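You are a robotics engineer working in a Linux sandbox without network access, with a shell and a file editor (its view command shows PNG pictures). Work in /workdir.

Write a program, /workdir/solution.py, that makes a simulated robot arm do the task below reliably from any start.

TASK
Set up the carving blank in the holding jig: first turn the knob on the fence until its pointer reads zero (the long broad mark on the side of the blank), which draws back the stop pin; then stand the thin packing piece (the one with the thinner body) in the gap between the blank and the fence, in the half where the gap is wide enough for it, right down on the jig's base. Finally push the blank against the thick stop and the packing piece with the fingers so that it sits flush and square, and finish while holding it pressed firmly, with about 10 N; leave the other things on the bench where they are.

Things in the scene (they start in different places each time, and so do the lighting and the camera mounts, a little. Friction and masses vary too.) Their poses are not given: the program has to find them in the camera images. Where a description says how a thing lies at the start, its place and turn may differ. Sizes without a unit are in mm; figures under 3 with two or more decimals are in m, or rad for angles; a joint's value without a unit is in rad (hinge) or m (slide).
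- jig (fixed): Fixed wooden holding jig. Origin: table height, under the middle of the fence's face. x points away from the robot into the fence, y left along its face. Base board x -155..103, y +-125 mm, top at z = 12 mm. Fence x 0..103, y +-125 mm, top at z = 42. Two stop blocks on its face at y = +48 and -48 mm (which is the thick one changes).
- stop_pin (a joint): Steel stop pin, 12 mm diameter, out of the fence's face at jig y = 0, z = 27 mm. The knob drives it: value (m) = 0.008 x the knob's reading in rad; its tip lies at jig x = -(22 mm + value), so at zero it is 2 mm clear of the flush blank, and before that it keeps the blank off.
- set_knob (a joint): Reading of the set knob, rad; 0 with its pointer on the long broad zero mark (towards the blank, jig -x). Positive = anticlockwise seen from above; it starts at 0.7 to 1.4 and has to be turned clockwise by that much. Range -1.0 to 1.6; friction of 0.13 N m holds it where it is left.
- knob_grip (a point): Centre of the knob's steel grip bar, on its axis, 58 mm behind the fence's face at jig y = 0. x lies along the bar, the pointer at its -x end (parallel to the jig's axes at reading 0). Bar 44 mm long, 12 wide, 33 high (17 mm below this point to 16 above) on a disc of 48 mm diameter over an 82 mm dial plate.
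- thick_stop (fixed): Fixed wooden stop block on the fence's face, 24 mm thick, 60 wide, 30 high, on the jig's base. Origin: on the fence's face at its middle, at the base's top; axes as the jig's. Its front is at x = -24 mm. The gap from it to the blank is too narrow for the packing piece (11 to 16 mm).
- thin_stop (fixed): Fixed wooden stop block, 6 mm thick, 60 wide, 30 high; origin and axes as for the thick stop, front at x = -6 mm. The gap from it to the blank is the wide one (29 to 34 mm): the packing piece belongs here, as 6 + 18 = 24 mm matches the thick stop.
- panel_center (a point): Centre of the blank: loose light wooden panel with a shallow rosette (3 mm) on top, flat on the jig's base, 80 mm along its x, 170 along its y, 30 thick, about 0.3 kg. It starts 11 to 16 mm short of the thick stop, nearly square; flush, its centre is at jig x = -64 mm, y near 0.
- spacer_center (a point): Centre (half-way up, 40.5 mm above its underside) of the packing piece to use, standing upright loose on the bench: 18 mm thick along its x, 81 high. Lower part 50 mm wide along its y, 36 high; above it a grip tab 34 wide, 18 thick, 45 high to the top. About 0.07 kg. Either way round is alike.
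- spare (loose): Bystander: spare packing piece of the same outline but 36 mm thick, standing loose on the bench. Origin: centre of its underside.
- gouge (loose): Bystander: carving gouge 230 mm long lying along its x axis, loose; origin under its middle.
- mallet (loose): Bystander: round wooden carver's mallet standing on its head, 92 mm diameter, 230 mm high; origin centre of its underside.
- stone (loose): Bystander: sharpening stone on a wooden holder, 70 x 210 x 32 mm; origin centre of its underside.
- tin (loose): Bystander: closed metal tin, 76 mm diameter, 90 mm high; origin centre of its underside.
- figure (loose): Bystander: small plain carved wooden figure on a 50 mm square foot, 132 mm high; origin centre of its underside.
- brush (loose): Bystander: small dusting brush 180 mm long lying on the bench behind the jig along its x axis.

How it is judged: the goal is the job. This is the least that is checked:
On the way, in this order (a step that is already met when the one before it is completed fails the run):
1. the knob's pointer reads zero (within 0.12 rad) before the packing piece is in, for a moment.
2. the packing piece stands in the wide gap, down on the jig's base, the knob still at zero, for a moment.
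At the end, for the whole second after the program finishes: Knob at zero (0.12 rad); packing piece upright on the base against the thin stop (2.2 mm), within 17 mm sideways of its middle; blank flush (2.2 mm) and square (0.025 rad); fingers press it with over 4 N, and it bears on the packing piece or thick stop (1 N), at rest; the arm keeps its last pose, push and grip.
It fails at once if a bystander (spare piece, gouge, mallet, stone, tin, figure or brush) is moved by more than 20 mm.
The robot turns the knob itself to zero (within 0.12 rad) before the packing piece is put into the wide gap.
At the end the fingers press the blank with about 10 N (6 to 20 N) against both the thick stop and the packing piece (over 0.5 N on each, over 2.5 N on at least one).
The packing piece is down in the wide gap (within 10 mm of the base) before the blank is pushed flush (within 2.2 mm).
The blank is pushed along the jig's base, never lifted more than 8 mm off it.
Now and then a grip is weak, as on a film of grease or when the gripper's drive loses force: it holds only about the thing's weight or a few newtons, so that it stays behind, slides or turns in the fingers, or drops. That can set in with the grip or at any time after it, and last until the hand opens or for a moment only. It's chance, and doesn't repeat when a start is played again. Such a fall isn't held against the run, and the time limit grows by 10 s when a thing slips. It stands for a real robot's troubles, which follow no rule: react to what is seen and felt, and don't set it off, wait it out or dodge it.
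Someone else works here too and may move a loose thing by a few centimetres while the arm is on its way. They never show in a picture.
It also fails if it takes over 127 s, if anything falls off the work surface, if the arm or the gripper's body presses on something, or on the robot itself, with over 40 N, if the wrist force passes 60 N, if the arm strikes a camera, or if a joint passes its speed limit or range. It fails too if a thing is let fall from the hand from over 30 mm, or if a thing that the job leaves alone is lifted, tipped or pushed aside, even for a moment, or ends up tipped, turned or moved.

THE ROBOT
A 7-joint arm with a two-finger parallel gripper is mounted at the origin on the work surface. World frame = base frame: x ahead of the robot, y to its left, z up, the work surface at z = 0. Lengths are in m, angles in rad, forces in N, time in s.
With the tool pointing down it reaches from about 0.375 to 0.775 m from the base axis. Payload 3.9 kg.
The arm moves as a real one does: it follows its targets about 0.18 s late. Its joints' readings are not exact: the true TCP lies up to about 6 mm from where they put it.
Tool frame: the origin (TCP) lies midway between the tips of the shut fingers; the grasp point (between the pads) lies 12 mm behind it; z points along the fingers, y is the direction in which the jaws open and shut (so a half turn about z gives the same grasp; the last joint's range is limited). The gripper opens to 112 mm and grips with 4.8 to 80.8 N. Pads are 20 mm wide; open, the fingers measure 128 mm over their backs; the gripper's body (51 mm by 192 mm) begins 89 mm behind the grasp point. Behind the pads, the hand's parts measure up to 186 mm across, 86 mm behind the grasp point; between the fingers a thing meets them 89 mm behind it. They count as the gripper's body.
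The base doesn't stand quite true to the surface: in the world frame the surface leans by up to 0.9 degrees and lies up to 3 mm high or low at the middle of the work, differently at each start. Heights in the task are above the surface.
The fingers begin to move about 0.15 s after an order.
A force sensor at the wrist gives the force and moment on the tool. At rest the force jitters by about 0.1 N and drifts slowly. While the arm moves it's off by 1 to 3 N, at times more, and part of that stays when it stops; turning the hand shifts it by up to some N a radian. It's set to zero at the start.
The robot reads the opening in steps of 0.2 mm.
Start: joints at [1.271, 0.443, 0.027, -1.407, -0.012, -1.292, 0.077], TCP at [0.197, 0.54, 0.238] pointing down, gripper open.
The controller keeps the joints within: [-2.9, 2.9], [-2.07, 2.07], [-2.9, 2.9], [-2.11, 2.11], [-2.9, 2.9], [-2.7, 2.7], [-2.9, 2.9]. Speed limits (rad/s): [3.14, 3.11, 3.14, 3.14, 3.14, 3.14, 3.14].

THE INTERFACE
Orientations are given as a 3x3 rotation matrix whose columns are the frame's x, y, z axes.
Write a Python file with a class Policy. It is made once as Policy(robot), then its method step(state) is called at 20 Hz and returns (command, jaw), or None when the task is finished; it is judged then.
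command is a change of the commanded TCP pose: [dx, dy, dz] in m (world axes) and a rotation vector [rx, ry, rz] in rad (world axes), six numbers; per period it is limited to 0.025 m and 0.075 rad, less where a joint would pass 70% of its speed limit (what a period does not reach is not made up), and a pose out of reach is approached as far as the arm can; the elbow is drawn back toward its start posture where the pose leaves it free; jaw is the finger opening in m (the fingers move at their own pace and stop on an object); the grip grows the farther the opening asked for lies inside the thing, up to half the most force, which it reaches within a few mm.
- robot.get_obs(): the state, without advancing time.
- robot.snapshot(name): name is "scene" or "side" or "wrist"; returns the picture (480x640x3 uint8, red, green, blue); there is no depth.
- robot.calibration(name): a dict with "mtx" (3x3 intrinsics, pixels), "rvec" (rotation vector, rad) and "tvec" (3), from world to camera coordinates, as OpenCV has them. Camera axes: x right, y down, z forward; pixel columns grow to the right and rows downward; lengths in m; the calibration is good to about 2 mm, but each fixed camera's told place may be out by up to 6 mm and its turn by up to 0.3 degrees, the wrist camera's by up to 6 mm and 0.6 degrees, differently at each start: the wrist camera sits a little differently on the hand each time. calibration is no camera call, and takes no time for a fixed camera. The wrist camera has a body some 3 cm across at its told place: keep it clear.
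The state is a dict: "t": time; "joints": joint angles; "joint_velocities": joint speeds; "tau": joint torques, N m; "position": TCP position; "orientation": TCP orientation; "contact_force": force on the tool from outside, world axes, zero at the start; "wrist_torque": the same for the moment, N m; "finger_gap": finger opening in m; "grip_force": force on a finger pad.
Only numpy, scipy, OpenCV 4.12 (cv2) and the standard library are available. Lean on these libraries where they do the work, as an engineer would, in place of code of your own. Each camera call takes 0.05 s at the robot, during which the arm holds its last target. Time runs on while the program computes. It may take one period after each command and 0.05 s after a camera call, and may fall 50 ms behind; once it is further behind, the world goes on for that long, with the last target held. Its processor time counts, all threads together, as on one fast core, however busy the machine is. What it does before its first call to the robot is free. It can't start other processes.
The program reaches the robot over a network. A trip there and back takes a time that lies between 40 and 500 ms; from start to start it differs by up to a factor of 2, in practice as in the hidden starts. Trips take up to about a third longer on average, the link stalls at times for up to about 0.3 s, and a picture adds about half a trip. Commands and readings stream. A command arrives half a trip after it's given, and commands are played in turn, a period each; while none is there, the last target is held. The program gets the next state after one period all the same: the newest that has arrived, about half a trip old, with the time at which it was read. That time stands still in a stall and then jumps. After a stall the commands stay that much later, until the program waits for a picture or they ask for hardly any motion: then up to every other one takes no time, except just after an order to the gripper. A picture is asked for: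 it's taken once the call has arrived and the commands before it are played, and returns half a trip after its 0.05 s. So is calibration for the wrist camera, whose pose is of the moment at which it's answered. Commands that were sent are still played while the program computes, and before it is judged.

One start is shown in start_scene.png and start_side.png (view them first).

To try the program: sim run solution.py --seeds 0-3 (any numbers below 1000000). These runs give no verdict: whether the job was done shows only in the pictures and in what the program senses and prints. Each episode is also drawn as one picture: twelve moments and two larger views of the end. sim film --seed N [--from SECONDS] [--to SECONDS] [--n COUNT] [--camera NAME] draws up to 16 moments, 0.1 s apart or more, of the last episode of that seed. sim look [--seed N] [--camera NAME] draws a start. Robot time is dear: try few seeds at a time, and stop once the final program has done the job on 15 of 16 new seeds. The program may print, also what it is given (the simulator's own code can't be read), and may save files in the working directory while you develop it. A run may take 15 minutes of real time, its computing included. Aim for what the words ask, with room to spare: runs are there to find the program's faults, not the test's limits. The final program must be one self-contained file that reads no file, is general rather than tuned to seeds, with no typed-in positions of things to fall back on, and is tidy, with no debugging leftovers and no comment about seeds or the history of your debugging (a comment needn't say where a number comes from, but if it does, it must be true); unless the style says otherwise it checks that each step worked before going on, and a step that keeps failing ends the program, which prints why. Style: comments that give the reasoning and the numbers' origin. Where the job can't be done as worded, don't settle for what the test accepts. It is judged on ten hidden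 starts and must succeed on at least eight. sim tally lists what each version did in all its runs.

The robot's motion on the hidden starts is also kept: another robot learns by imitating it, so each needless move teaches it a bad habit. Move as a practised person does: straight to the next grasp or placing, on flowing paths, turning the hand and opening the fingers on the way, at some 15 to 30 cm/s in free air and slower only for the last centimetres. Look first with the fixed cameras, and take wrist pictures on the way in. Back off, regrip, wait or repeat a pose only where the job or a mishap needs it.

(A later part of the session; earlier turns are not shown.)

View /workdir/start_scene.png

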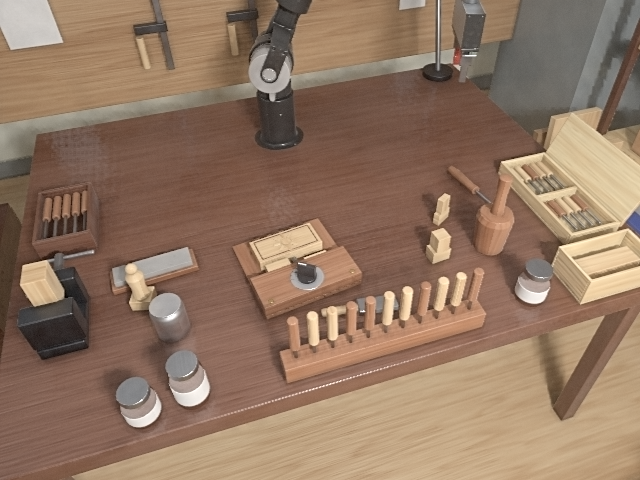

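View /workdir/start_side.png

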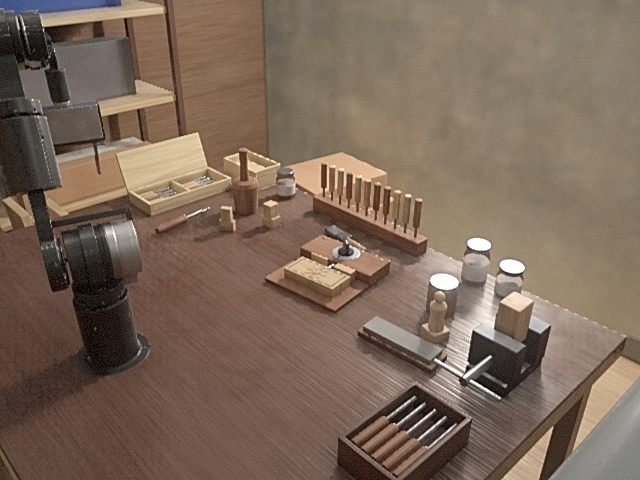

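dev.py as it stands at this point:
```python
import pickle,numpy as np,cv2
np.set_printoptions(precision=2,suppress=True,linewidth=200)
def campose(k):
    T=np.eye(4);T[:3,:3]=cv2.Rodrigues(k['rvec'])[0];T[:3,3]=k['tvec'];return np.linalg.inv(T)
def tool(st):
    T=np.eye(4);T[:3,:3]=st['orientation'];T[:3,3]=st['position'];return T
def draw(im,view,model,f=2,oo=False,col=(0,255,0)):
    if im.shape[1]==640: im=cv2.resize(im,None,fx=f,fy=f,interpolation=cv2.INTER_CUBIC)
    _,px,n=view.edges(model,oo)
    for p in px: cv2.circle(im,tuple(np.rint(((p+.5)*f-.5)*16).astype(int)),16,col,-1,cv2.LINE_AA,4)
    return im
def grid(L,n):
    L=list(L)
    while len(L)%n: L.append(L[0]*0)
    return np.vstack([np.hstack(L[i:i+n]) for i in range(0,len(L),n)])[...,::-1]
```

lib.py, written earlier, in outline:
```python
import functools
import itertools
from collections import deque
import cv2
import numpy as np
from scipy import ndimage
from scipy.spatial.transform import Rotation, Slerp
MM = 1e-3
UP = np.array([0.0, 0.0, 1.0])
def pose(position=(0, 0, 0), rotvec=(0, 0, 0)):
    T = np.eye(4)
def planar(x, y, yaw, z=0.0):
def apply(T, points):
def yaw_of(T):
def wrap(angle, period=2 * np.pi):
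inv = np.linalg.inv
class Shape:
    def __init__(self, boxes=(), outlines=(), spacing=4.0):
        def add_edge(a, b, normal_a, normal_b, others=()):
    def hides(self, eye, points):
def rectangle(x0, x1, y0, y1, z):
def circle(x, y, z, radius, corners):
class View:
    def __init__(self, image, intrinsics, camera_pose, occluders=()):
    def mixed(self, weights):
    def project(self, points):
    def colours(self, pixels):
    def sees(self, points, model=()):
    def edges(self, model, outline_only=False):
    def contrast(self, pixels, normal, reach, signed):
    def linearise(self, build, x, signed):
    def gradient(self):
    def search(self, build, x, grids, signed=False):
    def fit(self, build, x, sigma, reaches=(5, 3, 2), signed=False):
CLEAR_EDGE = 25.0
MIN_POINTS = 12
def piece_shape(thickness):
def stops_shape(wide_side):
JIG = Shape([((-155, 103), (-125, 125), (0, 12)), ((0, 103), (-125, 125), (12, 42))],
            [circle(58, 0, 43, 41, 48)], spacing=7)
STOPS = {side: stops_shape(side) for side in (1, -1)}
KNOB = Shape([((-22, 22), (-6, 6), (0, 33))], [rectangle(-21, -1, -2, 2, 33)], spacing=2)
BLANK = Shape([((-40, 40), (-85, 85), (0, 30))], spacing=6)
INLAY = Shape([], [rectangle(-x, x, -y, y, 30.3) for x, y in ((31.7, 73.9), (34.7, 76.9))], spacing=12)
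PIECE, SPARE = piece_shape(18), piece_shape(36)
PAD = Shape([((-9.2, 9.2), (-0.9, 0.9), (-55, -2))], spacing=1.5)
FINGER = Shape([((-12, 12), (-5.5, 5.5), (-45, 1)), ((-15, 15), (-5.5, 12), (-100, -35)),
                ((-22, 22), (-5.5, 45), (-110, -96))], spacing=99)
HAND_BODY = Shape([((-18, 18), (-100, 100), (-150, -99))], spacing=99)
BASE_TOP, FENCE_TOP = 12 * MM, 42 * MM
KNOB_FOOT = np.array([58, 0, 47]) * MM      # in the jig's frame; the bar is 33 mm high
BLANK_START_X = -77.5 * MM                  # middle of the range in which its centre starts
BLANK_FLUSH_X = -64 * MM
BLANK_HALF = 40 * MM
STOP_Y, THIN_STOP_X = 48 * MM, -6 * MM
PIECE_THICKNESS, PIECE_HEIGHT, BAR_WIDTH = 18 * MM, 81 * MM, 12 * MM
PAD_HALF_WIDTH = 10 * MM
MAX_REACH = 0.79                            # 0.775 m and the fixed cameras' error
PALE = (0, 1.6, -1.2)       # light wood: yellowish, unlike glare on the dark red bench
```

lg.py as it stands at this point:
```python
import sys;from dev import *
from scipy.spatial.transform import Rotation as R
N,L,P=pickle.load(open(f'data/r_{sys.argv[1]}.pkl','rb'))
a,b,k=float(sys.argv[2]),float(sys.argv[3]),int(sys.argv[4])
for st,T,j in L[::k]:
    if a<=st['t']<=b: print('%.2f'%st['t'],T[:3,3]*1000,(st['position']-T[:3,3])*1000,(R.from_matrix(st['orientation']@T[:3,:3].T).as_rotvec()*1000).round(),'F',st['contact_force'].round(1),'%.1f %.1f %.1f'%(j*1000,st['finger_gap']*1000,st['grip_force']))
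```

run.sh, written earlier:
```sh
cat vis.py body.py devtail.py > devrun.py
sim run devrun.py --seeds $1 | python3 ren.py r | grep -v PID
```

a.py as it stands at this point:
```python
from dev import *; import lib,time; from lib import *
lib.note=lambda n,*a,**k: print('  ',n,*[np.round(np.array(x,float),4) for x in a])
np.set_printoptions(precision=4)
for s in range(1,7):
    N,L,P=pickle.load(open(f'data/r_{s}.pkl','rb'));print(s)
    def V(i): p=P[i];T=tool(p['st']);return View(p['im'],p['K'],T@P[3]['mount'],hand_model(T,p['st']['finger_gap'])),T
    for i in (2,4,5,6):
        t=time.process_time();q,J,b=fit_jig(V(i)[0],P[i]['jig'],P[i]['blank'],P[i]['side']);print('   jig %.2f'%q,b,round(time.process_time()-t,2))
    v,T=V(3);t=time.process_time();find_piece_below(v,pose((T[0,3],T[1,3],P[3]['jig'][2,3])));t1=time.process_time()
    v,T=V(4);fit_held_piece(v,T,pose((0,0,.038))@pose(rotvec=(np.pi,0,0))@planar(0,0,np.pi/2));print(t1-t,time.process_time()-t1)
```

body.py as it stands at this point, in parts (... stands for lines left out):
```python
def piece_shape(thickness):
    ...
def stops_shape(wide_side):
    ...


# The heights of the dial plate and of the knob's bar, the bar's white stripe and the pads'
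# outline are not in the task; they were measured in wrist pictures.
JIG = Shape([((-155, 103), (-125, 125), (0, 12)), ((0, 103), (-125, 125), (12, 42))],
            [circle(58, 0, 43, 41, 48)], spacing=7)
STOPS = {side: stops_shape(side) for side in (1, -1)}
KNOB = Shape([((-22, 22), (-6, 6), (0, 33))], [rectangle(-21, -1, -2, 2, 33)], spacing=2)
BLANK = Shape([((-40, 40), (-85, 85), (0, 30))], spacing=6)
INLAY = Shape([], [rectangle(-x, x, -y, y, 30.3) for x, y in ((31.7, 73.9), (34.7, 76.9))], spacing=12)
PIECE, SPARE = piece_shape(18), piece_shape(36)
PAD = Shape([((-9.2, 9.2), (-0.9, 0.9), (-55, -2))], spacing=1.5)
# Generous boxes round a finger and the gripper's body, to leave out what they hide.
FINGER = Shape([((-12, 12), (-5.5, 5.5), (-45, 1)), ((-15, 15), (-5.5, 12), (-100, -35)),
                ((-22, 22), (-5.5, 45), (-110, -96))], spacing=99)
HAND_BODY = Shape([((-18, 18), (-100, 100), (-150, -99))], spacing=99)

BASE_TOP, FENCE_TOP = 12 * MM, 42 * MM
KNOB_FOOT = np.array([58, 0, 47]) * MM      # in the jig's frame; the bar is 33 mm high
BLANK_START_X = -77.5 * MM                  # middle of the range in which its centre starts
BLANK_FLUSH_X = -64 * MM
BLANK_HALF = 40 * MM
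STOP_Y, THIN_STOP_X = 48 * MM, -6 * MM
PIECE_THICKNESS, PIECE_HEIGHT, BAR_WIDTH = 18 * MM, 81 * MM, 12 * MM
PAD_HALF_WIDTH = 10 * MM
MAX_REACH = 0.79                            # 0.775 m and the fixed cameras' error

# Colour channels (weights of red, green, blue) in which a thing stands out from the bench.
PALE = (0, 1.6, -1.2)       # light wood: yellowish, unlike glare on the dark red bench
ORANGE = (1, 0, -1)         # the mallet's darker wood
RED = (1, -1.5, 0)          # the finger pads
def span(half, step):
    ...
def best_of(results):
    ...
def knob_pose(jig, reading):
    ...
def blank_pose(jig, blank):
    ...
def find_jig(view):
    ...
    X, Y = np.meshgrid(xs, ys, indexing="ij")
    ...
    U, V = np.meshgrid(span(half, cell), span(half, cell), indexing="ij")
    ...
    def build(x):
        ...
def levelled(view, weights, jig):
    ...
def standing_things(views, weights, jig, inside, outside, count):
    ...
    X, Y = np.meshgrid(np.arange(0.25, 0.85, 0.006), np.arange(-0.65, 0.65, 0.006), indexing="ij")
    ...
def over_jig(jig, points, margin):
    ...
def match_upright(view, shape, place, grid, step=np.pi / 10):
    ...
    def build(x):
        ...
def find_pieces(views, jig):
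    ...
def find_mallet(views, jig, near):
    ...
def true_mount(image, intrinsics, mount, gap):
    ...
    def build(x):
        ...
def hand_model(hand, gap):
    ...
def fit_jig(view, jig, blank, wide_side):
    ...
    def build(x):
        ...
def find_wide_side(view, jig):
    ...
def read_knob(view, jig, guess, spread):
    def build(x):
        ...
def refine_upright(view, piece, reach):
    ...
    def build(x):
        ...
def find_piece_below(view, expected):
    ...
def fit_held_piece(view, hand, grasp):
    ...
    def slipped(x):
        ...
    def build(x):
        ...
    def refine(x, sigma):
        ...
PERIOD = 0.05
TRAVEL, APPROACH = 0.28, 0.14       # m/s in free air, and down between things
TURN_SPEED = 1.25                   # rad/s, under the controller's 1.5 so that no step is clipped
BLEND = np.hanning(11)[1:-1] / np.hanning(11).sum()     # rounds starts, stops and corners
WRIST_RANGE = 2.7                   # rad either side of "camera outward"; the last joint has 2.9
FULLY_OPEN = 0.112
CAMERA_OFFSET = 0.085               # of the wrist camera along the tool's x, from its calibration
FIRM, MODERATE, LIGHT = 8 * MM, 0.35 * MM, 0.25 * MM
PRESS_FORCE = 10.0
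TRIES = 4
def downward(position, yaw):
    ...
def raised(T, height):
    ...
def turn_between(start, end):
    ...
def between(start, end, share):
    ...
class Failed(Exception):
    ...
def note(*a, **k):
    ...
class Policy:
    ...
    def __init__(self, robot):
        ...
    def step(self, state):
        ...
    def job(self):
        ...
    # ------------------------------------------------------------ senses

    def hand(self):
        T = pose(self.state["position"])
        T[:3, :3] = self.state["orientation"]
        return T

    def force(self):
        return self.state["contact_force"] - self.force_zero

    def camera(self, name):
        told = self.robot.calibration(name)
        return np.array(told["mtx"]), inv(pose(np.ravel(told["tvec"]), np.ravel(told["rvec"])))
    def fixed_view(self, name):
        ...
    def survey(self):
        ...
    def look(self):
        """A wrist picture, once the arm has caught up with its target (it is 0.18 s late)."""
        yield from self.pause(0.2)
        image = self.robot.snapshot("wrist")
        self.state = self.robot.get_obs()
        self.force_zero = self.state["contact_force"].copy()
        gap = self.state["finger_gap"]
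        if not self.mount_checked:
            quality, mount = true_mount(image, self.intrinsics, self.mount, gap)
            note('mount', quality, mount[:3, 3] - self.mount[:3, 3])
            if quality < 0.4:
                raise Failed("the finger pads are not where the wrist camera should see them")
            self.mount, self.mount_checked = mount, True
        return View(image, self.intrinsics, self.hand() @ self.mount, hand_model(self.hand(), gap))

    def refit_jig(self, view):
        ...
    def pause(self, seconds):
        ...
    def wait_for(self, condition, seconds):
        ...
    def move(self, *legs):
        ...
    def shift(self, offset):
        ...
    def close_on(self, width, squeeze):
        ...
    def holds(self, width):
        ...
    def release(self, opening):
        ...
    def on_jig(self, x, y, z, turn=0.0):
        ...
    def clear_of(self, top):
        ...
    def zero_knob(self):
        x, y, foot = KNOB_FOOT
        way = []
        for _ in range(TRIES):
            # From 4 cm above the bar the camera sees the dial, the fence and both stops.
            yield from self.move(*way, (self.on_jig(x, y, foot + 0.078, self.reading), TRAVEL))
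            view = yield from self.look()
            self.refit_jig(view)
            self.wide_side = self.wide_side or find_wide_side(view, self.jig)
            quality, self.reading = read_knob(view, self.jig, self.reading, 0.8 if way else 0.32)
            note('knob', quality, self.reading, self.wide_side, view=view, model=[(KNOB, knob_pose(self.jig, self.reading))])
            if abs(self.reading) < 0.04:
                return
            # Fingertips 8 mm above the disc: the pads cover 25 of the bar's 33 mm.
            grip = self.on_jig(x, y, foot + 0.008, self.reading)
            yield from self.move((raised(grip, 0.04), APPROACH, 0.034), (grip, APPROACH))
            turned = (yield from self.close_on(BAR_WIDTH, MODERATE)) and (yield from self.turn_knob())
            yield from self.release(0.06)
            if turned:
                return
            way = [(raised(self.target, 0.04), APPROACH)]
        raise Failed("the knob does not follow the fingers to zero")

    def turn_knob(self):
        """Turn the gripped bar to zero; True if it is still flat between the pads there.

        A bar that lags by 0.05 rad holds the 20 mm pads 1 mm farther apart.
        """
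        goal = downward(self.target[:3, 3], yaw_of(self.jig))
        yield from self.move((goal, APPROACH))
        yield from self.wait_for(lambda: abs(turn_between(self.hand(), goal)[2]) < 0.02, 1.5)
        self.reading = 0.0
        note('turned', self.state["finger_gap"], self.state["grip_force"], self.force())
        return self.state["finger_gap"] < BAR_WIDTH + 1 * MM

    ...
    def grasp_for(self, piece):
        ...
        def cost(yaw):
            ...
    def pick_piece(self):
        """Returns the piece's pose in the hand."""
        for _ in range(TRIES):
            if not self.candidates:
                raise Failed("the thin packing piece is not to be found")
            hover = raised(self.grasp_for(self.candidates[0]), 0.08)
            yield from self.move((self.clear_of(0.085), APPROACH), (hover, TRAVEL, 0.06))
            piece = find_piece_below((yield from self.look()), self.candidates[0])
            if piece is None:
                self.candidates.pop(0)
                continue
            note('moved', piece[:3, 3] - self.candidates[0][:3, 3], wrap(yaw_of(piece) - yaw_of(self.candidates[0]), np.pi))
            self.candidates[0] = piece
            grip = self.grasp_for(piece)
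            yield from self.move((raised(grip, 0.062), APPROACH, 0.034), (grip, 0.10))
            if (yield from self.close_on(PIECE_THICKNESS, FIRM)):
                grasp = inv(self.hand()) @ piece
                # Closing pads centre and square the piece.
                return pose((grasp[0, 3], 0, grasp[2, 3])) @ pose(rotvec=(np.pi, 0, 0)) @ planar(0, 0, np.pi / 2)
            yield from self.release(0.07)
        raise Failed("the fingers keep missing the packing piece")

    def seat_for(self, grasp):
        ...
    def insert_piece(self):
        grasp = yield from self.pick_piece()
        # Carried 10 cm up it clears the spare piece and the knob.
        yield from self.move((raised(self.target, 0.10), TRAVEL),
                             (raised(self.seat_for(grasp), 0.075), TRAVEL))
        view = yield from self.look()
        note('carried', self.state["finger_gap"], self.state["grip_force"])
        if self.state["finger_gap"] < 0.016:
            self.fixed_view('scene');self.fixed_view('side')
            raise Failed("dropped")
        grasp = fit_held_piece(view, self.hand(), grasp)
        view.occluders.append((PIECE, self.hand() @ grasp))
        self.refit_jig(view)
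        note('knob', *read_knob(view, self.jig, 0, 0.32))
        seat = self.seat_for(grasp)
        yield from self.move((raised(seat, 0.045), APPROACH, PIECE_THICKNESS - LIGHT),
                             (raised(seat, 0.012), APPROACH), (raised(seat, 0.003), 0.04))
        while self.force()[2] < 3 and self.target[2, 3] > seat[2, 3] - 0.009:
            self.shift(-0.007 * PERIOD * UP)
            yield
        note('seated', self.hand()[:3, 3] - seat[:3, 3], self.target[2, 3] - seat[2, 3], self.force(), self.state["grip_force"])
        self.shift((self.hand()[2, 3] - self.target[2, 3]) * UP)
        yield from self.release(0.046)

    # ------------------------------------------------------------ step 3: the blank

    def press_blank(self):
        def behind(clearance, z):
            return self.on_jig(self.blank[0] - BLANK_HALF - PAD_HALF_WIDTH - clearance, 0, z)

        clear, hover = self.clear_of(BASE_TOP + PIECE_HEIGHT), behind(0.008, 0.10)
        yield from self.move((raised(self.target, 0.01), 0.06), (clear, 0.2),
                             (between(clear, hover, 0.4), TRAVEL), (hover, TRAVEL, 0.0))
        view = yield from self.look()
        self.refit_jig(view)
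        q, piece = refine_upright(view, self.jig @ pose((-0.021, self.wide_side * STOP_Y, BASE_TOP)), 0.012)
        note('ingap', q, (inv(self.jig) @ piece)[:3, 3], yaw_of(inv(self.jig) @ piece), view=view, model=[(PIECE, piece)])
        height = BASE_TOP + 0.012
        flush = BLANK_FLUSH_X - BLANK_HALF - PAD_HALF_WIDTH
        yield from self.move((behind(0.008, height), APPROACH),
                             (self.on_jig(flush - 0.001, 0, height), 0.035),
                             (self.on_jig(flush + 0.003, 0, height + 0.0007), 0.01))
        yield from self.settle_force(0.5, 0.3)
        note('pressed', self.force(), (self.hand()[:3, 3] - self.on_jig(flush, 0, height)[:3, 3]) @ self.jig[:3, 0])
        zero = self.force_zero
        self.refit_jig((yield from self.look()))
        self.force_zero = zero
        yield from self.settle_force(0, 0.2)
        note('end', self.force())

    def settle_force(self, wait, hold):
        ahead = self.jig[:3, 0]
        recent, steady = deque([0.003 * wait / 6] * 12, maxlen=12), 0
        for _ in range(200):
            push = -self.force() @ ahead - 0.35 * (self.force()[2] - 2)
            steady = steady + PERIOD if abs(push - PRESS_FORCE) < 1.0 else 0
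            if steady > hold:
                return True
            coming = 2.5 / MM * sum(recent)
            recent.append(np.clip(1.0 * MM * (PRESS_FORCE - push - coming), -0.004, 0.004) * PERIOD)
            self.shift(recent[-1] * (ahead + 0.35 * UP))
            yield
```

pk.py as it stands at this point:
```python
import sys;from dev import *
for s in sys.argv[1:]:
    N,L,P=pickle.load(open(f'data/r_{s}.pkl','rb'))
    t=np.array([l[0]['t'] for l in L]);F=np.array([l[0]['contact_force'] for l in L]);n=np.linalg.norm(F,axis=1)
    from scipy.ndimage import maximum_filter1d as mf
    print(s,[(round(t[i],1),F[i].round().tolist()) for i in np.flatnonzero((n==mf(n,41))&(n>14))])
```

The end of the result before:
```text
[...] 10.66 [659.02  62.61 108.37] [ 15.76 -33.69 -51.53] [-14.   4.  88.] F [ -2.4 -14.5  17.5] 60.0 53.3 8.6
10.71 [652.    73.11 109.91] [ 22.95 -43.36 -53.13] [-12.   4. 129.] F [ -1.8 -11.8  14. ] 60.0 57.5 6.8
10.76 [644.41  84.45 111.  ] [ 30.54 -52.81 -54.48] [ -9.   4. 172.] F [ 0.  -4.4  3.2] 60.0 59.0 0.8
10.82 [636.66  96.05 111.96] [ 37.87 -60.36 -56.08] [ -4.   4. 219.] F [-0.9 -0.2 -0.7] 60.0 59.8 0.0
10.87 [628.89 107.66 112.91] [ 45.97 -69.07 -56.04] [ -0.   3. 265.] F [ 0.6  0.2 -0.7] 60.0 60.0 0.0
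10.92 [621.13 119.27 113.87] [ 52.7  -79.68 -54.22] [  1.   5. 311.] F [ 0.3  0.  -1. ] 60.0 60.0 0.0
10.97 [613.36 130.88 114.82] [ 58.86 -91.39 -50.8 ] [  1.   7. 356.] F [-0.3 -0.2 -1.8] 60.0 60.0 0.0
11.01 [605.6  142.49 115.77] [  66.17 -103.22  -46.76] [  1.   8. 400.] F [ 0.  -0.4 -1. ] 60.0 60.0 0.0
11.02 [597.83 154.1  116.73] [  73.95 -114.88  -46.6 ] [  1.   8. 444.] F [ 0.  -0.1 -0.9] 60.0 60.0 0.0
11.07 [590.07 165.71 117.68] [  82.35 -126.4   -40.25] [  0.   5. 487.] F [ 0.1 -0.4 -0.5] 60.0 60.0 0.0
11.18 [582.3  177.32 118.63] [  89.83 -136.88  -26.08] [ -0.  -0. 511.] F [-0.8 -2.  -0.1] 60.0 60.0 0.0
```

```bash
cd /workdir; cat vis.py body.py > lib.py; cat > a.py <<'E'
from dev import *; import lib; from lib import *
out=[]
for s in (1,2,3,4,5,6,7,8,10,11,12):
    N,L,P=pickle.load(open(f'data/r_{s}.pkl','rb'));o=[]
    for i in (2,4):
        p=P[i];T=tool(p['st']);v=View(p['im'],p['K'],T@P[3]['mount'],hand_model(T,p['st']['finger_gap']))
        J=P[i+1]['jig'];q,k=read_knob(v,J,1.05 if i==2 else 0,.4)
        BAR=Shape([((-22,22),(-6,6),(0,33))],spacing=2)
        b=lambda x:[(BAR,knob_pose(J,k)@pose((0,0,x[0])))]
        sc,x=v.search(b,[0],[span(.01,.0005)]);o.append(47+x[0]*1e3)
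        v.occluders+=b(x)
        D=Shape([],[circle(58,0,47,24,40)]);b2=lambda x:[(D,J@pose((0,0,x[0])))]
        sc=[v.search(b2,[z],[[0]])[0] for z in span(.01,.001)];o.append(37+np.argmax(sc))
        if i==4 and len(out)<6:
            im=cv2.resize(p['im'],None,fx=5,fy=5,interpolation=cv2.INTER_CUBIC);v.occluders.pop();im=draw(im,v,b([0])+b2([0]),5);c=(v.project(apply(J,(.058,0,.06)))*5).astype(int)
            out.append(cv2.getRectSubPix(im,(600,600),(int(c[0]),int(c[1]))))
    print(s,o)
cv2.imwrite('v.png',grid(out,3))
E
python3 a.py
```

View /workdir/v.png

```text
1 [np.float64(53.0), np.int64(47), np.float64(51.0), np.int64(49)]
2 [np.float64(52.5), np.int64(52), np.float64(55.0), np.int64(48)]
3 [np.float64(52.5), np.int64(51), np.float64(54.0), np.int64(47)]
4 [np.float64(52.0), np.int64(49), np.float64(53.5), np.int64(49)]
5 [np.float64(51.0), np.int64(50), np.float64(52.0), np.int64(48)]
6 [np.float64(53.5), np.int64(51), np.float64(52.5), np.int64(47)]
7 [np.float64(52.5), np.int64(51), np.float64(53.0), np.int64(49)]
8 [np.float64(53.0), np.int64(49), np.float64(55.0), np.int64(49)]
10 [np.float64(51.5), np.int64(51), np.float64(52.0), np.int64(50)]
11 [np.float64(51.5), np.int64(50), np.float64(52.5), np.int64(49)]
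12 [np.float64(51.5), np.int64(48), np.float64(50.5), np.int64(45)]
```

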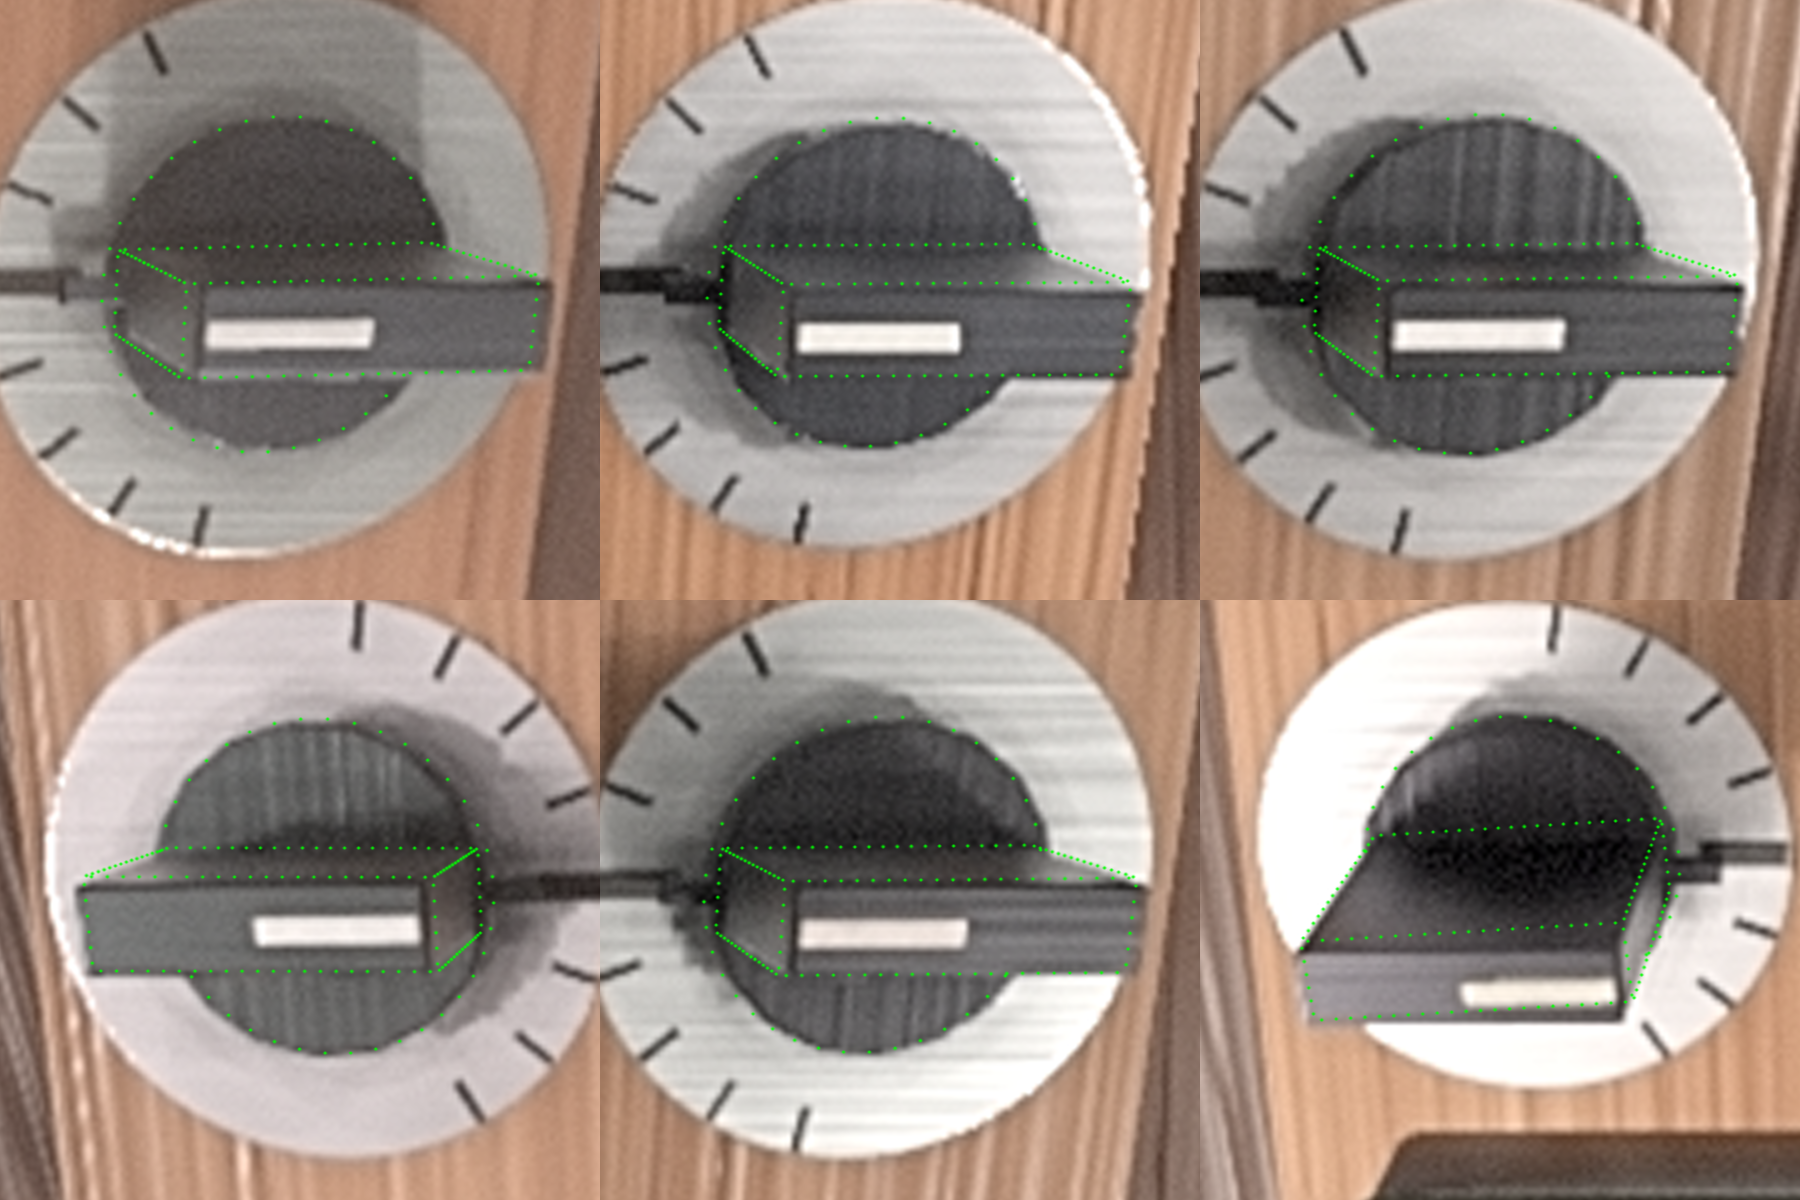

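```bash
cd /workdir; python3 lg.py 12 24 34 4; echo; python3 lg.py 10 26.5 32 4
```

```text
24.00 [543.23  11.55  23.8 ] [-16.02   1.95  16.13] [-1. -1.  2.] F [-0.3  0.2 -0.1] 0.0 0.5 0.0
24.20 [547.5   10.97  24.06] [-18.75   2.49   1.73] [-0.  2. -1.] F [-0.1  0.5  0.3] 0.0 0.5 0.0
24.39 [549.5   10.7   24.41] [-13.85   1.75  -0.6 ] [-0. -1. -1.] F [-0.4  0.1  0.5] 0.0 0.5 0.0
24.60 [550.45  10.58  24.6 ] [-7.26  1.26 -0.39] [-0. -3. -0.] F [-0.8  0.1 -0.3] 0.0 0.5 0.3
24.80 [550.61  10.55  24.65] [-3.43  0.77 -0.12] [-0. -2. -0.] F [-0.9  0.6 -0.4] 0.0 0.5 0.4
25.00 [551.01  10.5   24.8 ] [-1.66  0.53  0.15] [-0. -1.  0.] F [-1.4  0.3 -1. ] 0.0 0.5 0.6
25.15 [551.48  10.44  24.97] [-2.09  0.56 -0.17] [-0.  1.  0.] F [-4.3  1.3  4.5] 0.0 0.5 2.1
25.34 [551.9   10.38  25.12] [-2.55  0.56 -0.84] [-0.  3.  0.] F [-6.6  1.6  7.3] 0.0 0.5 3.3
25.58 [552.15  10.35  25.22] [-2.83  0.55 -1.54] [-1.  6.  0.] F [-8.4  2.   9.1] 0.0 0.5 4.2
25.80 [552.35  10.32  25.29] [-3.04  0.54 -2.09] [-1.  8. -0.] F [-9.8  2.3 10.9] 0.0 0.5 4.9
25.99 [552.54  10.29  25.36] [-3.29  0.53 -2.56] [-1. 10.  0.] F [-10.8   2.5  11.8] 0.0 0.5 5.5
26.18 [552.7   10.27  25.42] [-3.46  0.52 -2.98] [-1. 11. -0.] F [-12.2   2.8  14.1] 0.0 0.5 6.2
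26.38 [552.63  10.28  25.39] [-3.42  0.51 -3.08] [-1. 12. -0.] F [-13.3   2.3  10.8] 0.0 0.5 6.8
26.57 [552.31  10.33  25.28] [-3.09  0.48 -2.94] [-1. 13. -0.] F [-15.    2.2  10. ] 0.0 0.5 7.6
26.74 [552.12  10.35  25.21] [-2.9   0.46 -2.84] [-1. 14. -0.] F [-14.7   2.2   9.8] 0.0 0.5 7.4
26.98 [552.13  10.35  25.21] [-2.92  0.44 -2.84] [-1. 14. -0.] F [-13.2   2.    8.6] 0.0 0.5 6.6
27.19 [552.47  10.3   25.34] [-3.31  0.49 -2.95] [-1. 14. -0.] F [-9.4  1.8  5.8] 0.0 0.5 4.7
27.39 [552.84  10.25  25.47] [-3.68  0.55 -3.05] [-1. 14.  0.] F [-8.1  1.5  5.3] 0.0 0.5 4.2
27.60 [553.    10.23  25.53] [-3.85  0.57 -3.13] [-1. 14.  0.] F [-8.4  1.5  5.2] 0.0 0.5 4.3
27.80 [552.95  10.24  25.51] [-3.78  0.56 -3.13] [-1. 14. -0.] F [-11.2   2.    6.9] 0.0 0.5 5.6
27.95 [552.74  10.27  25.43] [-3.56  0.54 -3.06] [-1. 15. -0.] F [-13.    2.3   8.2] 0.0 0.5 6.6
28.20 [552.53  10.3   25.36] [-3.31  0.5  -2.97] [-1. 15. -0.] F [-14.6   2.4   9.4] 0.0 0.5 7.4
28.39 [552.48  10.3   25.34] [-3.3   0.49 -2.94] [-1. 15. -0.] F [-13.5   2.2   8.3] 0.0 0.5 6.8
28.59 [552.62  10.28  25.39] [-3.46  0.51 -2.97] [-1. 15. -0.] F [-11.1   1.9   6.8] 0.0 0.5 5.6
28.80 [552.91  10.24  25.5 ] [-3.78  0.55 -3.09] [-1. 15. -0.] F [-8.7  1.8  5.2] 0.0 0.5 4.5
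29.00 [553.16  10.21  25.59] [-4.03  0.57 -3.16] [-1. 15. -0.] F [-8.3  1.8  4.6] 0.0 0.5 4.2
29.18 [553.27  10.2   25.63] [-4.13  0.6  -3.2 ] [-1. 15. -0.] F [-9.2  1.8  5.3] 0.0 0.5 4.6
29.40 [553.16  10.21  25.59] [-4.    0.58 -3.18] [-1. 16. -0.] F [-11.8   2.1   6.9] 0.0 0.5 5.9
29.57 [552.96  10.24  25.52] [-3.8   0.54 -3.12] [-1. 16. -0.] F [-13.3   2.4   7.8] 0.0 0.5 6.8
29.79 [552.78  10.26  25.45] [-3.63  0.53 -3.05] [-1. 16. -0.] F [-14.    2.3   8.4] 0.0 0.5 7.2
29.98 [552.74  10.27  25.43] [-3.57  0.51 -3.02] [-1. 16. -0.] F [-13.    2.3   7.5] 0.0 0.5 6.6
30.20 [552.89  10.25  25.49] [-3.74  0.56 -3.07] [-1. 16. -0.] F [-10.6   2.1   6. ] 0.0 0.5 5.5
30.40 [553.14  10.21  25.58] [-4.01  0.58 -3.13] [-1. 16. -0.] F [-8.9  1.9  4.7] 0.0 0.5 4.5
30.60 [553.25  10.2   25.62] [-4.12  0.57 -3.18] [-1. 16. -0.] F [-9.5  1.8  4.8] 0.0 0.5 4.7
30.78 [553.22  10.2   25.61] [-4.06  0.58 -3.17] [-1. 16. -0.] F [-10.7   2.3   5.8] 0.0 0.5 5.4
31.00 [553.05  10.23  25.55] [-3.91  0.56 -3.14] [-1. 16. -0.] F [-12.8   2.4   7.3] 0.0 0.5 6.4
31.19 [553.05  10.23  25.55] [-3.87  0.58 -3.12] [-1. 16. -0.] F [-13.3   2.6   7.8] 0.0 0.5 6.8
32.21 [553.09  10.22  25.56] [-3.93  0.57 -3.11] [-1. 16. -0.] F [-11.2   2.2   6.2] 0.0 0.5 5.6
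32.42 [553.09  10.22  25.56] [-3.94  0.56 -3.12] [-1. 16. -0.] F [-11.1   2.2   6.1] 0.0 0.5 5.6
32.58 [553.09  10.22  25.56] [-3.92  0.58 -3.12] [-1. 16. -0.] F [-11.2   2.2   5.9] 0.0 0.5 5.6
32.82 [553.09  10.22  25.56] [-3.92  0.58 -3.12] [-1. 16.  0.] F [-12.4   1.2   7.1] 0.0 0.5 6.2
33.01 [553.09  10.22  25.56] [-3.94  0.53 -3.17] [-1. 16. -0.] F [-14.1   2.6  10.9] 0.0 0.5 7.2
33.22 [553.09  10.22  25.56] [-3.93  0.56 -3.13] [-1. 16. -0.] F [-11.2   2.2   6.1] 0.0 0.5 5.7
33.42 [553.09  10.22  25.56] [-3.96  0.57 -3.13] [-1. 16. -0.] F [-11.2   2.1   6.2] 0.0 0.5 5.6

26.57 [525.45 -63.49  26.94] [-18.38   3.15  17.26] [ 0.  0. -1.] F [ 0.6 -0.2 -0.7] 0.0 0.5 0.0
26.81 [528.73 -63.94  27.18] [-21.19   3.26   2.59] [0. 2. 0.] F [ 0.6  0.2 -0.2] 0.0 0.5 0.0
26.99 [530.48 -64.19  27.48] [-17.47   2.64  -0.34] [-0.  0.  0.] F [0.1 0.1 0.2] 0.0 0.5 0.0
27.19 [531.04 -64.26  27.58] [-9.51  1.81 -0.26] [-0. -3. -0.] F [-0.2  0.4 -0.4] 0.0 0.5 0.3
27.37 [531.26 -64.29  27.65] [-5.11  1.07 -0.22] [-0. -2. -0.] F [-0.5  0.5 -0.9] 0.0 0.5 0.4
27.59 [531.73 -64.36  27.82] [-2.5   0.77 -0.01] [-0. -1. -0.] F [-1.   0.5 -1.1] 0.0 0.5 0.6
27.74 [532.1  -64.41  27.95] [-2.55  0.86 -0.09] [ 0.  1. -0.] F [-3.4  1.6 -0.2] 0.0 0.5 1.9
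28.01 [532.32 -64.44  28.02] [-2.76  0.87 -0.16] [ 0.  3. -0.] F [-5.6  2.3  0.1] 0.0 0.5 3.0
28.18 [532.48 -64.46  28.08] [-2.93  0.9  -0.22] [ 0.  3. -0.] F [-5.8  2.3 -0.1] 0.0 0.5 3.2
28.41 [532.61 -64.48  28.13] [-3.05  0.92 -0.26] [ 1.  4. -0.] F [-6.8  2.5 -0.4] 0.0 0.5 3.6
28.60 [532.73 -64.5   28.17] [-3.21  0.92 -0.29] [ 1.  5. -0.] F [-7.   2.5 -0.6] 0.0 0.5 3.9
28.77 [532.81 -64.51  28.2 ] [-3.27  0.94 -0.3 ] [ 1.  5. -0.] F [-7.3  2.6 -0.7] 0.0 0.5 4.0
28.98 [532.85 -64.51  28.21] [-3.33  0.96 -0.34] [ 1.  6. -0.] F [-7.7  2.8 -0.8] 0.0 0.5 4.1
29.15 [532.91 -64.52  28.23] [-3.37  0.96 -0.35] [ 1.  6. -0.] F [-7.8  2.8 -0.8] 0.0 0.5 4.2
29.38 [532.94 -64.53  28.24] [-3.42  0.95 -0.37] [ 1.  6. -0.] F [-8.   2.9 -0.9] 0.0 0.5 4.3
29.60 [532.95 -64.53  28.25] [-3.43  0.97 -0.38] [ 1.  7. -0.] F [-8.2  2.8 -0.9] 0.0 0.5 4.3
30.62 [532.98 -64.53  28.26] [-3.45  0.99 -0.39] [ 1.  7. -0.] F [-8.3  2.9 -0.9] 0.0 0.5 4.4
30.80 [532.98 -64.53  28.26] [-3.46  0.99 -0.39] [ 1.  7. -0.] F [-8.3  2.7 -0.9] 0.0 0.5 4.4
31.00 [532.98 -64.53  28.26] [-3.45  0.96 -0.34] [ 1.  7. -1.] F [-8.3  2.7 -1.6] 0.0 0.5 4.4
31.23 [532.98 -64.53  28.26] [-3.42  0.98 -0.18] [ 1.  7. -0.] F [-7.8  2.9 -2.2] 0.0 0.5 4.2
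31.38 [532.98 -64.53  28.26] [-3.45  0.97 -0.38] [ 1.  7. -0.] F [-8.2  3.  -1.1] 0.0 0.5 4.5
31.62 [532.98 -64.53  28.26] [-3.46  0.97 -0.38] [ 1.  7. -0.] F [-8.1  2.9 -1.1] 0.0 0.5 4.4
31.82 [532.98 -64.53  28.26] [-3.48  0.99 -0.38] [ 1.  7. -0.] F [-8.4  2.8 -1.1] 0.0 0.5 4.4
```

```bash
cd /workdir; python3 - <<'E'
s=open('body.py').read()
def rep(a,b):
    global s
    assert a in s,a
    s=s.replace(a,b)
def between(a,b,new):
    global s
    i=s.index(a);j=s.index(b,i) if b else len(s);s=s[:i]+new+s[j:]
rep("[58, 0, 47]","[58, 0, 52]");rep("rectangle(-21, -1, -2, 2, 33)","rectangle(-21.5, 0.2, -2, 2, 33.3)")
rep("foot + 0.078","foot + 0.073");rep("foot + 0.008","foot + 0.012")
rep("""        yield from self.pause(0.2)
        image""","""        yield from self.pause(0.35)
        yield from self.wait_for(lambda: np.linalg.norm(self.lag()) < 0.008, 1.0)
        image""")
rep("    def force(self):","""    def lag(self):
        return self.target[:3, 3] - self.state["position"]

    def force(self):""")
rep("goal = downward(self.target[:3, 3], yaw_of(self.jig))","""note('pull', self.lag())
        axis = np.r_[self.state["position"][:2], self.target[2, 3]]
        goal = downward(axis, yaw_of(self.jig))""")
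rep("PIECE_THICKNESS, FIRM)","PIECE_THICKNESS, MODERATE)")
rep("""        yield from self.move((raised(self.target, 0.10), TRAVEL),
                             (raised(self.seat_for(grasp), 0.075), TRAVEL))""","""        yield from self.move((raised(self.target, 0.02), APPROACH),
                             (raised(self.target, 0.10), TRAVEL, PIECE_THICKNESS - FIRM),
                             (raised(self.seat_for(grasp), 0.075), TRAVEL))""")
rep("PAD_HALF_WIDTH = 10 * MM","PAD_HALF_WIDTH = 8.5 * MM")
rep("behind(0.008, height)","behind(0.009, height)");rep("behind(0.008, 0.10)","behind(0.009, 0.10)")
rep("flush - 0.001, 0, height), 0.035","flush - 0.002, 0, height), 0.035")
rep("flush + 0.003, 0, height + 0.0007","flush + 0.0025, 0, height + 0.0005")
between("    def settle_force",None,'''    def settle_force(self, wait, hold):
        ahead = self.jig[:3, 0]
        yield from self.pause(wait)
        recent, steady = deque([0.0] * 10, maxlen=10), 0
        for _ in range(200):
            push, down = -self.force() @ ahead, self.force()[2]
            error = PRESS_FORCE - (push - 0.3 * (down - 3))
            steady = steady + PERIOD if abs(error) < 1.2 else 0
            if steady > hold:
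                return True
            recent.append(0.4 * MM * (error - 4 / MM * sum(recent)) * PERIOD)
            rise = 0.2 * recent[-1] + 0.04 * MM * (down - 3) * PERIOD
            self.shift(recent[-1] * ahead + rise * UP)
            yield
''')
rep("self.settle_force(0.5, 0.3)","self.settle_force(0.4, 0.1)")
rep("self.settle_force(0, 0.2)","self.settle_force(0, 0.3)")
open('body.py','w').write(s)
E
sed -i 's/(round(t\[i\],1),/(float(round(t[i],1)),/' pk.py; sed -i "s/grep -v PID/grep -v -e PID -e drawn/" run.sh
bash run.sh 2,9,13-16 ; python3 pk.py 2 9 13 14 15 16
```

```text
seed 2: ran (31.37 s, 1.17 s of it while the program computed)
  peaks (forces smoothed over 0.04 s; joint_speed as a share of its limit): {'wrist_N': 27.36, 'joint_speed': 0.37}; upsets: ['spacer was moved 19 mm at 11.9 s']
  printed:
    0.0 survey 0.7564 [ 0.6039 -0.1302  0.    ] -0.1592 1.05 [0.5904 0.3132 0.    ] [0.712 0.37  0.   ]
    5.8 mount 0.9167 [0.0035 0.0007 0.0006]
    5.8 jig 0.9268 [ 0.003  -0.0031 -0.0021] [-0.0788 -0.0011 -0.0069]
    5.8 knob 0.8734 1.1421 -1.
    7.6 closed 0.0124 4.1429 [-7.4382  3.5297  6.9735]
    7.6 pull [ 0.0009 -0.0012  0.0004]
    9.4 turned 0.0119 15.1884 [1.0284 4.3005 5.1666]
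    13.1 piece 0.693 0.4214 0.7034
    13.1 moved [ 0.0192 -0.0108  0.0015] 0.0552
    15.2 closed 0.0179 5.0652 [-0.4732  0.3786  2.6273]
    18.7 carried 0.0179 26.3217
    18.7 held 0.7857 [ 0.0009 -0.0047  0.0109] 0.7956 [ 0.002  -0.0075  0.0075]
    18.7 jig 0.9063 [ 0.0005 -0.001   0.0008] [-0.0783 -0.0009 -0.0027]
    18.7 knob 0.6519 -0.0015
    21.1 seated [0.0002 0.0001 0.001 ] -0.0033 [-0.9312  0.1264  6.8665] 8.9187
    24.4 jig 0.8656 [-0.0033 -0.0018 -0.0007] [-0.0784 -0.0008 -0.005 ]
    24.4 ingap 0.6695 [-0.0199 -0.0482  0.0117] -0.0011
    27.2 pressed [-11.7075   2.8629  11.144 ] -0.0011
    28.1 jig 0.7009 [0.0005 0.0023 0.0008] [-0.0644 -0.0016 -0.0028]
    28.5 end [-10.9748   2.003    9.338 ]
    28.5 after [-9.7171  1.7497  7.5754]
seed 9: ran (36.24 s, 1.01 s of it while the program computed)
  peaks (forces smoothed over 0.04 s; joint_speed as a share of its limit): {'wrist_N': 29.56, 'joint_speed': 0.41}; upsets: ['spacer was moved 22 mm at 13.7 s']
  printed:
    0.0 survey 0.6505 [ 0.6185 -0.1389  0.    ] 0.1081 1.11 [0.4417 0.2813 0.    ] [0.67  0.376 0.   ]
    7.0 mount 0.9479 [-0.0013 -0.0011  0.0021]
    7.0 jig 0.9097 [ 0.0093 -0.0015  0.0008] [-0.079  -0.006   0.0193]
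    7.0 knob 0.7785 1.2592 1.
    8.9 closed 0.0129 4.7734 [-8.8819  2.9694 10.173 ]
    8.9 pull [ 0.0007 -0.0004 -0.0006]
    11.0 turned 0.0119 13.4212 [-3.9184  7.7958 14.7896]
    15.1 piece 0.918 0.4714 0.6807
    15.1 moved [-0.0218 -0.0097 -0.0005] -0.0066
    17.4 closed 0.0181 7.2227 [-0.764   0.0151  6.7077]
    21.2 carried 0.0179 40.3916
    21.2 held 0.7473 [-0.001  -0.0005  0.0022] 0.6936 [ 0.0064  0.03   -0.2419]
    21.2 jig 0.8691 [-0.0012 -0.0005  0.0004] [-0.0786 -0.0058  0.0237]
    21.2 knob 0.6772 0.0164
    23.6 seated [0.0002 0.0003 0.0003] -0.0051 [-0.4446  1.1949  4.8646] 9.1114
    27.3 jig 0.7973 [-0.0017  0.0011 -0.0012] [-0.0783 -0.0059  0.0245]
    27.3 ingap 0.6471 [-0.0219  0.0471  0.0114] 0.0134
    31.7 pressed [-8.9194 -0.1134  2.7808] -0.0001
    32.8 jig 0.7488 [ 0.0012 -0.0021  0.0025] [-0.0641 -0.0073 -0.0016]
    33.2 end [-9.2551 -0.1915  2.7357]
    33.2 after [-9.2946 -0.2976  2.7308]
seed 13: ran (33.91 s, 1.02 s of it while the program computed)
  peaks (forces smoothed over 0.04 s; joint_speed as a share of its limit): {'wrist_N': 32.11, 'joint_speed': 0.44}; upsets: ['spacer was moved 32 mm at 3.4 s']
  printed:
    0.0 survey 0.7231 [ 0.6361 -0.0589  0.    ] -0.0951 0.99 [0.4738 0.2314 0.    ] [0.718 0.406 0.   ]
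    6.3 mount 0.875 [-0.0016 -0.0017  0.0039]
    6.3 jig 0.9048 [0.005  0.0021 0.0001] [-0.0774 -0.0051  0.0102]
    6.3 knob 0.7595 1.0003 -1.
    8.2 closed 0.0126 3.5986 [-7.1623  2.5723  5.8311]
    8.2 pull [ 0.0007 -0.0012  0.0002]
    10.1 turned 0.0119 13.4539 [0.9092 5.3903 4.5013]
    13.9 piece 0.9097 0.4798 0.7479
    13.9 moved [-0.0196 -0.0259  0.0001] -0.034
    16.2 closed 0.0179 11.1352 [0.8608 0.4322 4.6289]
    19.5 carried 0.0179 40.3987
    19.5 held 0.7853 [-0.0007 -0.002  -0.0046] 0.7948 [-0.0002 -0.0032 -0.0097]
    19.5 jig 0.8889 [-0.0016  0.0004  0.0001] [-0.077  -0.0045  0.0114]
    19.5 knob 0.7278 -0.0182
    22.2 seated [ 0.0002  0.0002 -0.0001] -0.0061 [-0.2289  0.6081  3.7236] 9.0274
    26.1 jig 0.8378 [ 0.0003 -0.0013  0.0004] [-0.077  -0.005   0.0153]
    26.1 ingap 0.6891 [-0.0206 -0.0487  0.012 ] 0.0058
    28.7 pressed [-12.3941   2.4562   7.9653] -0.0022
    29.7 jig 0.6973 [-0.0013  0.0003  0.0014] [-0.0642 -0.0057  0.0011]
    30.9 end [-11.6829   2.0758   5.9396]
    30.9 after [-11.4274   1.9419   5.3425]
seed 14: ran (33.27 s, 1.3 s of it while the program computed)
  peaks (forces smoothed over 0.04 s; joint_speed as a share of its limit): {'wrist_N': 35.21, 'joint_speed': 0.36}
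  printed:
    0.0 survey 0.7231 [ 0.6115 -0.0897  0.    ] 0.1383 1.05 [0.4288 0.2444 0.    ] [0.682 0.364 0.   ]
    6.3 mount 0.9271 [0.0014 0.0003 0.0012]
    6.3 jig 0.9164 [ 0.0097 -0.0015  0.0022] [-0.079   0.0017 -0.0113]
    6.3 knob 0.7342 1.0686 -1.
    8.2 closed 0.0122 6.6415 [-8.289   2.3227  9.9146]
    8.2 pull [ 0.0008 -0.0007 -0.0001]
    10.1 turned 0.0119 14.2672 [-2.7468  7.1374 11.7635]
    13.9 piece 0.7809 0.2987 0.7857
    13.9 moved [-0.0054  0.0034 -0.0009] 0.0222
    16.1 closed 0.0181 6.031 [1.0308 0.4321 3.7021]
    19.8 carried 0.0179 40.2654
    19.8 held 0.5713 [-0.0014  0.001  -0.0009] 0.5784 [ 0.0043  0.0032 -0.2888]
    19.8 jig 0.894 [ 0.     -0.0012 -0.0004] [-0.0784  0.0017 -0.0029]
    19.8 knob 0.3861 -0.0011
    22.1 seated [0.0003 0.0002 0.0025] -0.0033 [-0.5362  1.3506  6.5411] 10.6043
    25.8 jig 0.8333 [-0.0007 -0.0003  0.0007] [-0.0784  0.0018 -0.0043]
    25.8 ingap 0.7034 [-0.0209 -0.0494  0.0115] 0.0099
    28.9 pressed [-14.1237   0.1469  15.688 ] -0.0013
    29.9 jig 0.6892 [-0.0002  0.0006  0.0001] [-0.0642  0.0006 -0.0024]
    30.3 end [-14.2544  -0.6804  15.2355]
    30.3 after [-10.4792  -1.9369  10.6325]
seed 15: ran (33.06 s, 1.25 s of it while the program computed)
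  peaks (forces smoothed over 0.04 s; joint_speed as a share of its limit): {'wrist_N': 34.68, 'joint_speed': 0.38}
  printed:
    0.0 survey 0.7121 [0.6628 0.0125 0.    ] -0.1881 1.23 [0.4606 0.2904 0.    ] [0.682 0.382 0.   ]
    5.3 mount 0.7969 [-0.002   0.0071  0.0044]
    5.3 jig 0.9062 [-0.0013  0.0012 -0.0006] [-0.0772  0.0005 -0.0248]
    5.3 knob 0.8917 1.3232 1.
    7.2 closed 0.0119 12.1164 [-4.4359  1.2149  6.4234]
    7.2 pull [ 0.0002 -0.0006 -0.0005]
    9.4 turned 0.0122 18.177 [-9.2172  4.4144 31.4047]
    13.1 piece 0.9579 0.4834 0.9167
    13.1 moved [ 0.0009  0.0021 -0.0004] 0.0158
    15.1 closed 0.0181 16.6934 [-0.7474  0.5315 10.2165]
    17.8 carried 0.0179 40.3956
    17.8 held 0.784 [ 0.0014 -0.0025 -0.0084] 0.7843 [ 0.003  -0.0071 -0.0318]
    17.8 jig 0.8884 [ 0.0019  0.0036 -0.001 ] [-0.077   0.0008 -0.0243]
    17.8 knob 0.5696 0.0103
    20.2 seated [0.0001 0.0002 0.0003] -0.0037 [-0.9265  0.1572  5.8548] 8.9919
    23.6 jig 0.8022 [-0.0041 -0.0007  0.0003] [-0.077   0.0008 -0.0244]
    23.6 ingap 0.7395 [-0.0189  0.05    0.0105] -0.0023
    28.9 pressed [-8.7899  2.8132  3.5074] 0.0011
    29.7 jig 0.6998 [ 0.0014 -0.002   0.0004] [-0.064   0.0017 -0.0015]
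    30.2 end [-8.991   2.648   3.5036]
    30.2 after [-8.9693  2.8298  3.604 ]
seed 16: ran (37.67 s, 1.19 s of it while the program computed)
  peaks (forces smoothed over 0.04 s; joint_speed as a share of its limit): {'wrist_N': 31.38, 'joint_speed': 0.49}; upsets: ['spacer was moved 20 mm at 4.3 s']
  printed:
    0.0 survey 0.7582 [ 0.6061 -0.0539  0.    ] -0.0631 1.35 [0.5471 0.2635 0.    ] [0.634 0.394 0.   ]
    7.1 mount 0.8333 [0.0019 0.0025 0.0041]
    7.1 jig 0.8889 [ 0.0034 -0.0041  0.0038] [-0.0773 -0.0043  0.0256]
    7.1 knob 0.8544 1.3895 1.
    9.2 closed 0.0126 4.3644 [-8.625   1.7762  7.282 ]
    9.2 pull [ 0.0008 -0.0006 -0.    ]
    11.5 turned 0.0119 13.8747 [-5.3351 10.4022 12.4548]
    15.8 piece 0.953 0.5196 1.
    15.8 moved [ 0.0141  0.0009 -0.0008] 0.0342
    18.0 closed 0.0181 6.2204 [ 0.3733 -0.4244  5.3489]
    21.3 carried 0.0179 40.3994
    21.3 held 0.7245 [ 0.0007  0.0004 -0.0094] 0.7635 [ 0.0084  0.0187 -0.2203]
    21.3 jig 0.875 [-0.0029  0.003  -0.0008] [-0.0774 -0.0039  0.0224]
    21.3 knob 0.5886 0.0118
    23.8 seated [0.0003 0.0018 0.0012] -0.0047 [-0.9536  0.0811  6.7069] 8.9423
    27.6 jig 0.8533 [-0.0012 -0.0022 -0.002 ] [-0.0772 -0.004   0.0223]
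    27.6 ingap 0.7563 [-0.0223  0.0504  0.011 ] 0.0007
    33.0 pressed [-8.908   1.7448  3.5496] 0.001
    34.2 jig 0.7367 [ 0.0017 -0.0008  0.0033] [-0.064  -0.005  -0.0019]
    34.6 end [-9.2221  1.7919  3.3738]
    34.6 after [-9.3171  1.7241  3.4682]
6 run
2 [(8.0, [-11.0, 6.0, 24.0]), (9.6, [-5.0, 4.0, 30.0]), (21.3, [-3.0, 2.0, 17.0]), (27.5, [-16.0, 3.0, 16.0])]
9 [(9.6, [-12.0, 4.0, 24.0]), (11.1, [-8.0, 4.0, 26.0]), (17.7, [-8.0, -1.0, 29.0]), (24.2, [-6.0, 3.0, 22.0])]
13 [(8.7, [-12.0, 6.0, 30.0]), (10.3, [-4.0, 3.0, 27.0]), (16.3, [-3.0, 1.0, 26.0]), (22.9, [-3.0, 2.0, 21.0]), (28.8, [-12.0, 3.0, 8.0])]
14 [(8.8, [-13.0, 5.0, 32.0]), (10.3, [-7.0, 4.0, 25.0]), (22.6, [-3.0, 3.0, 18.0]), (29.2, [-17.0, 1.0, 20.0])]
15 [(7.8, [-12.0, 2.0, 26.0]), (9.5, [-10.0, 4.0, 34.0]), (15.6, [-4.0, -1.0, 25.0]), (20.7, [-5.0, -0.0, 18.0])]
16 [(10.0, [-13.0, 4.0, 29.0]), (11.6, [-9.0, 6.0, 21.0]), (18.1, [-4.0, 1.0, 20.0]), (24.2, [-3.0, 1.0, 17.0])]
```

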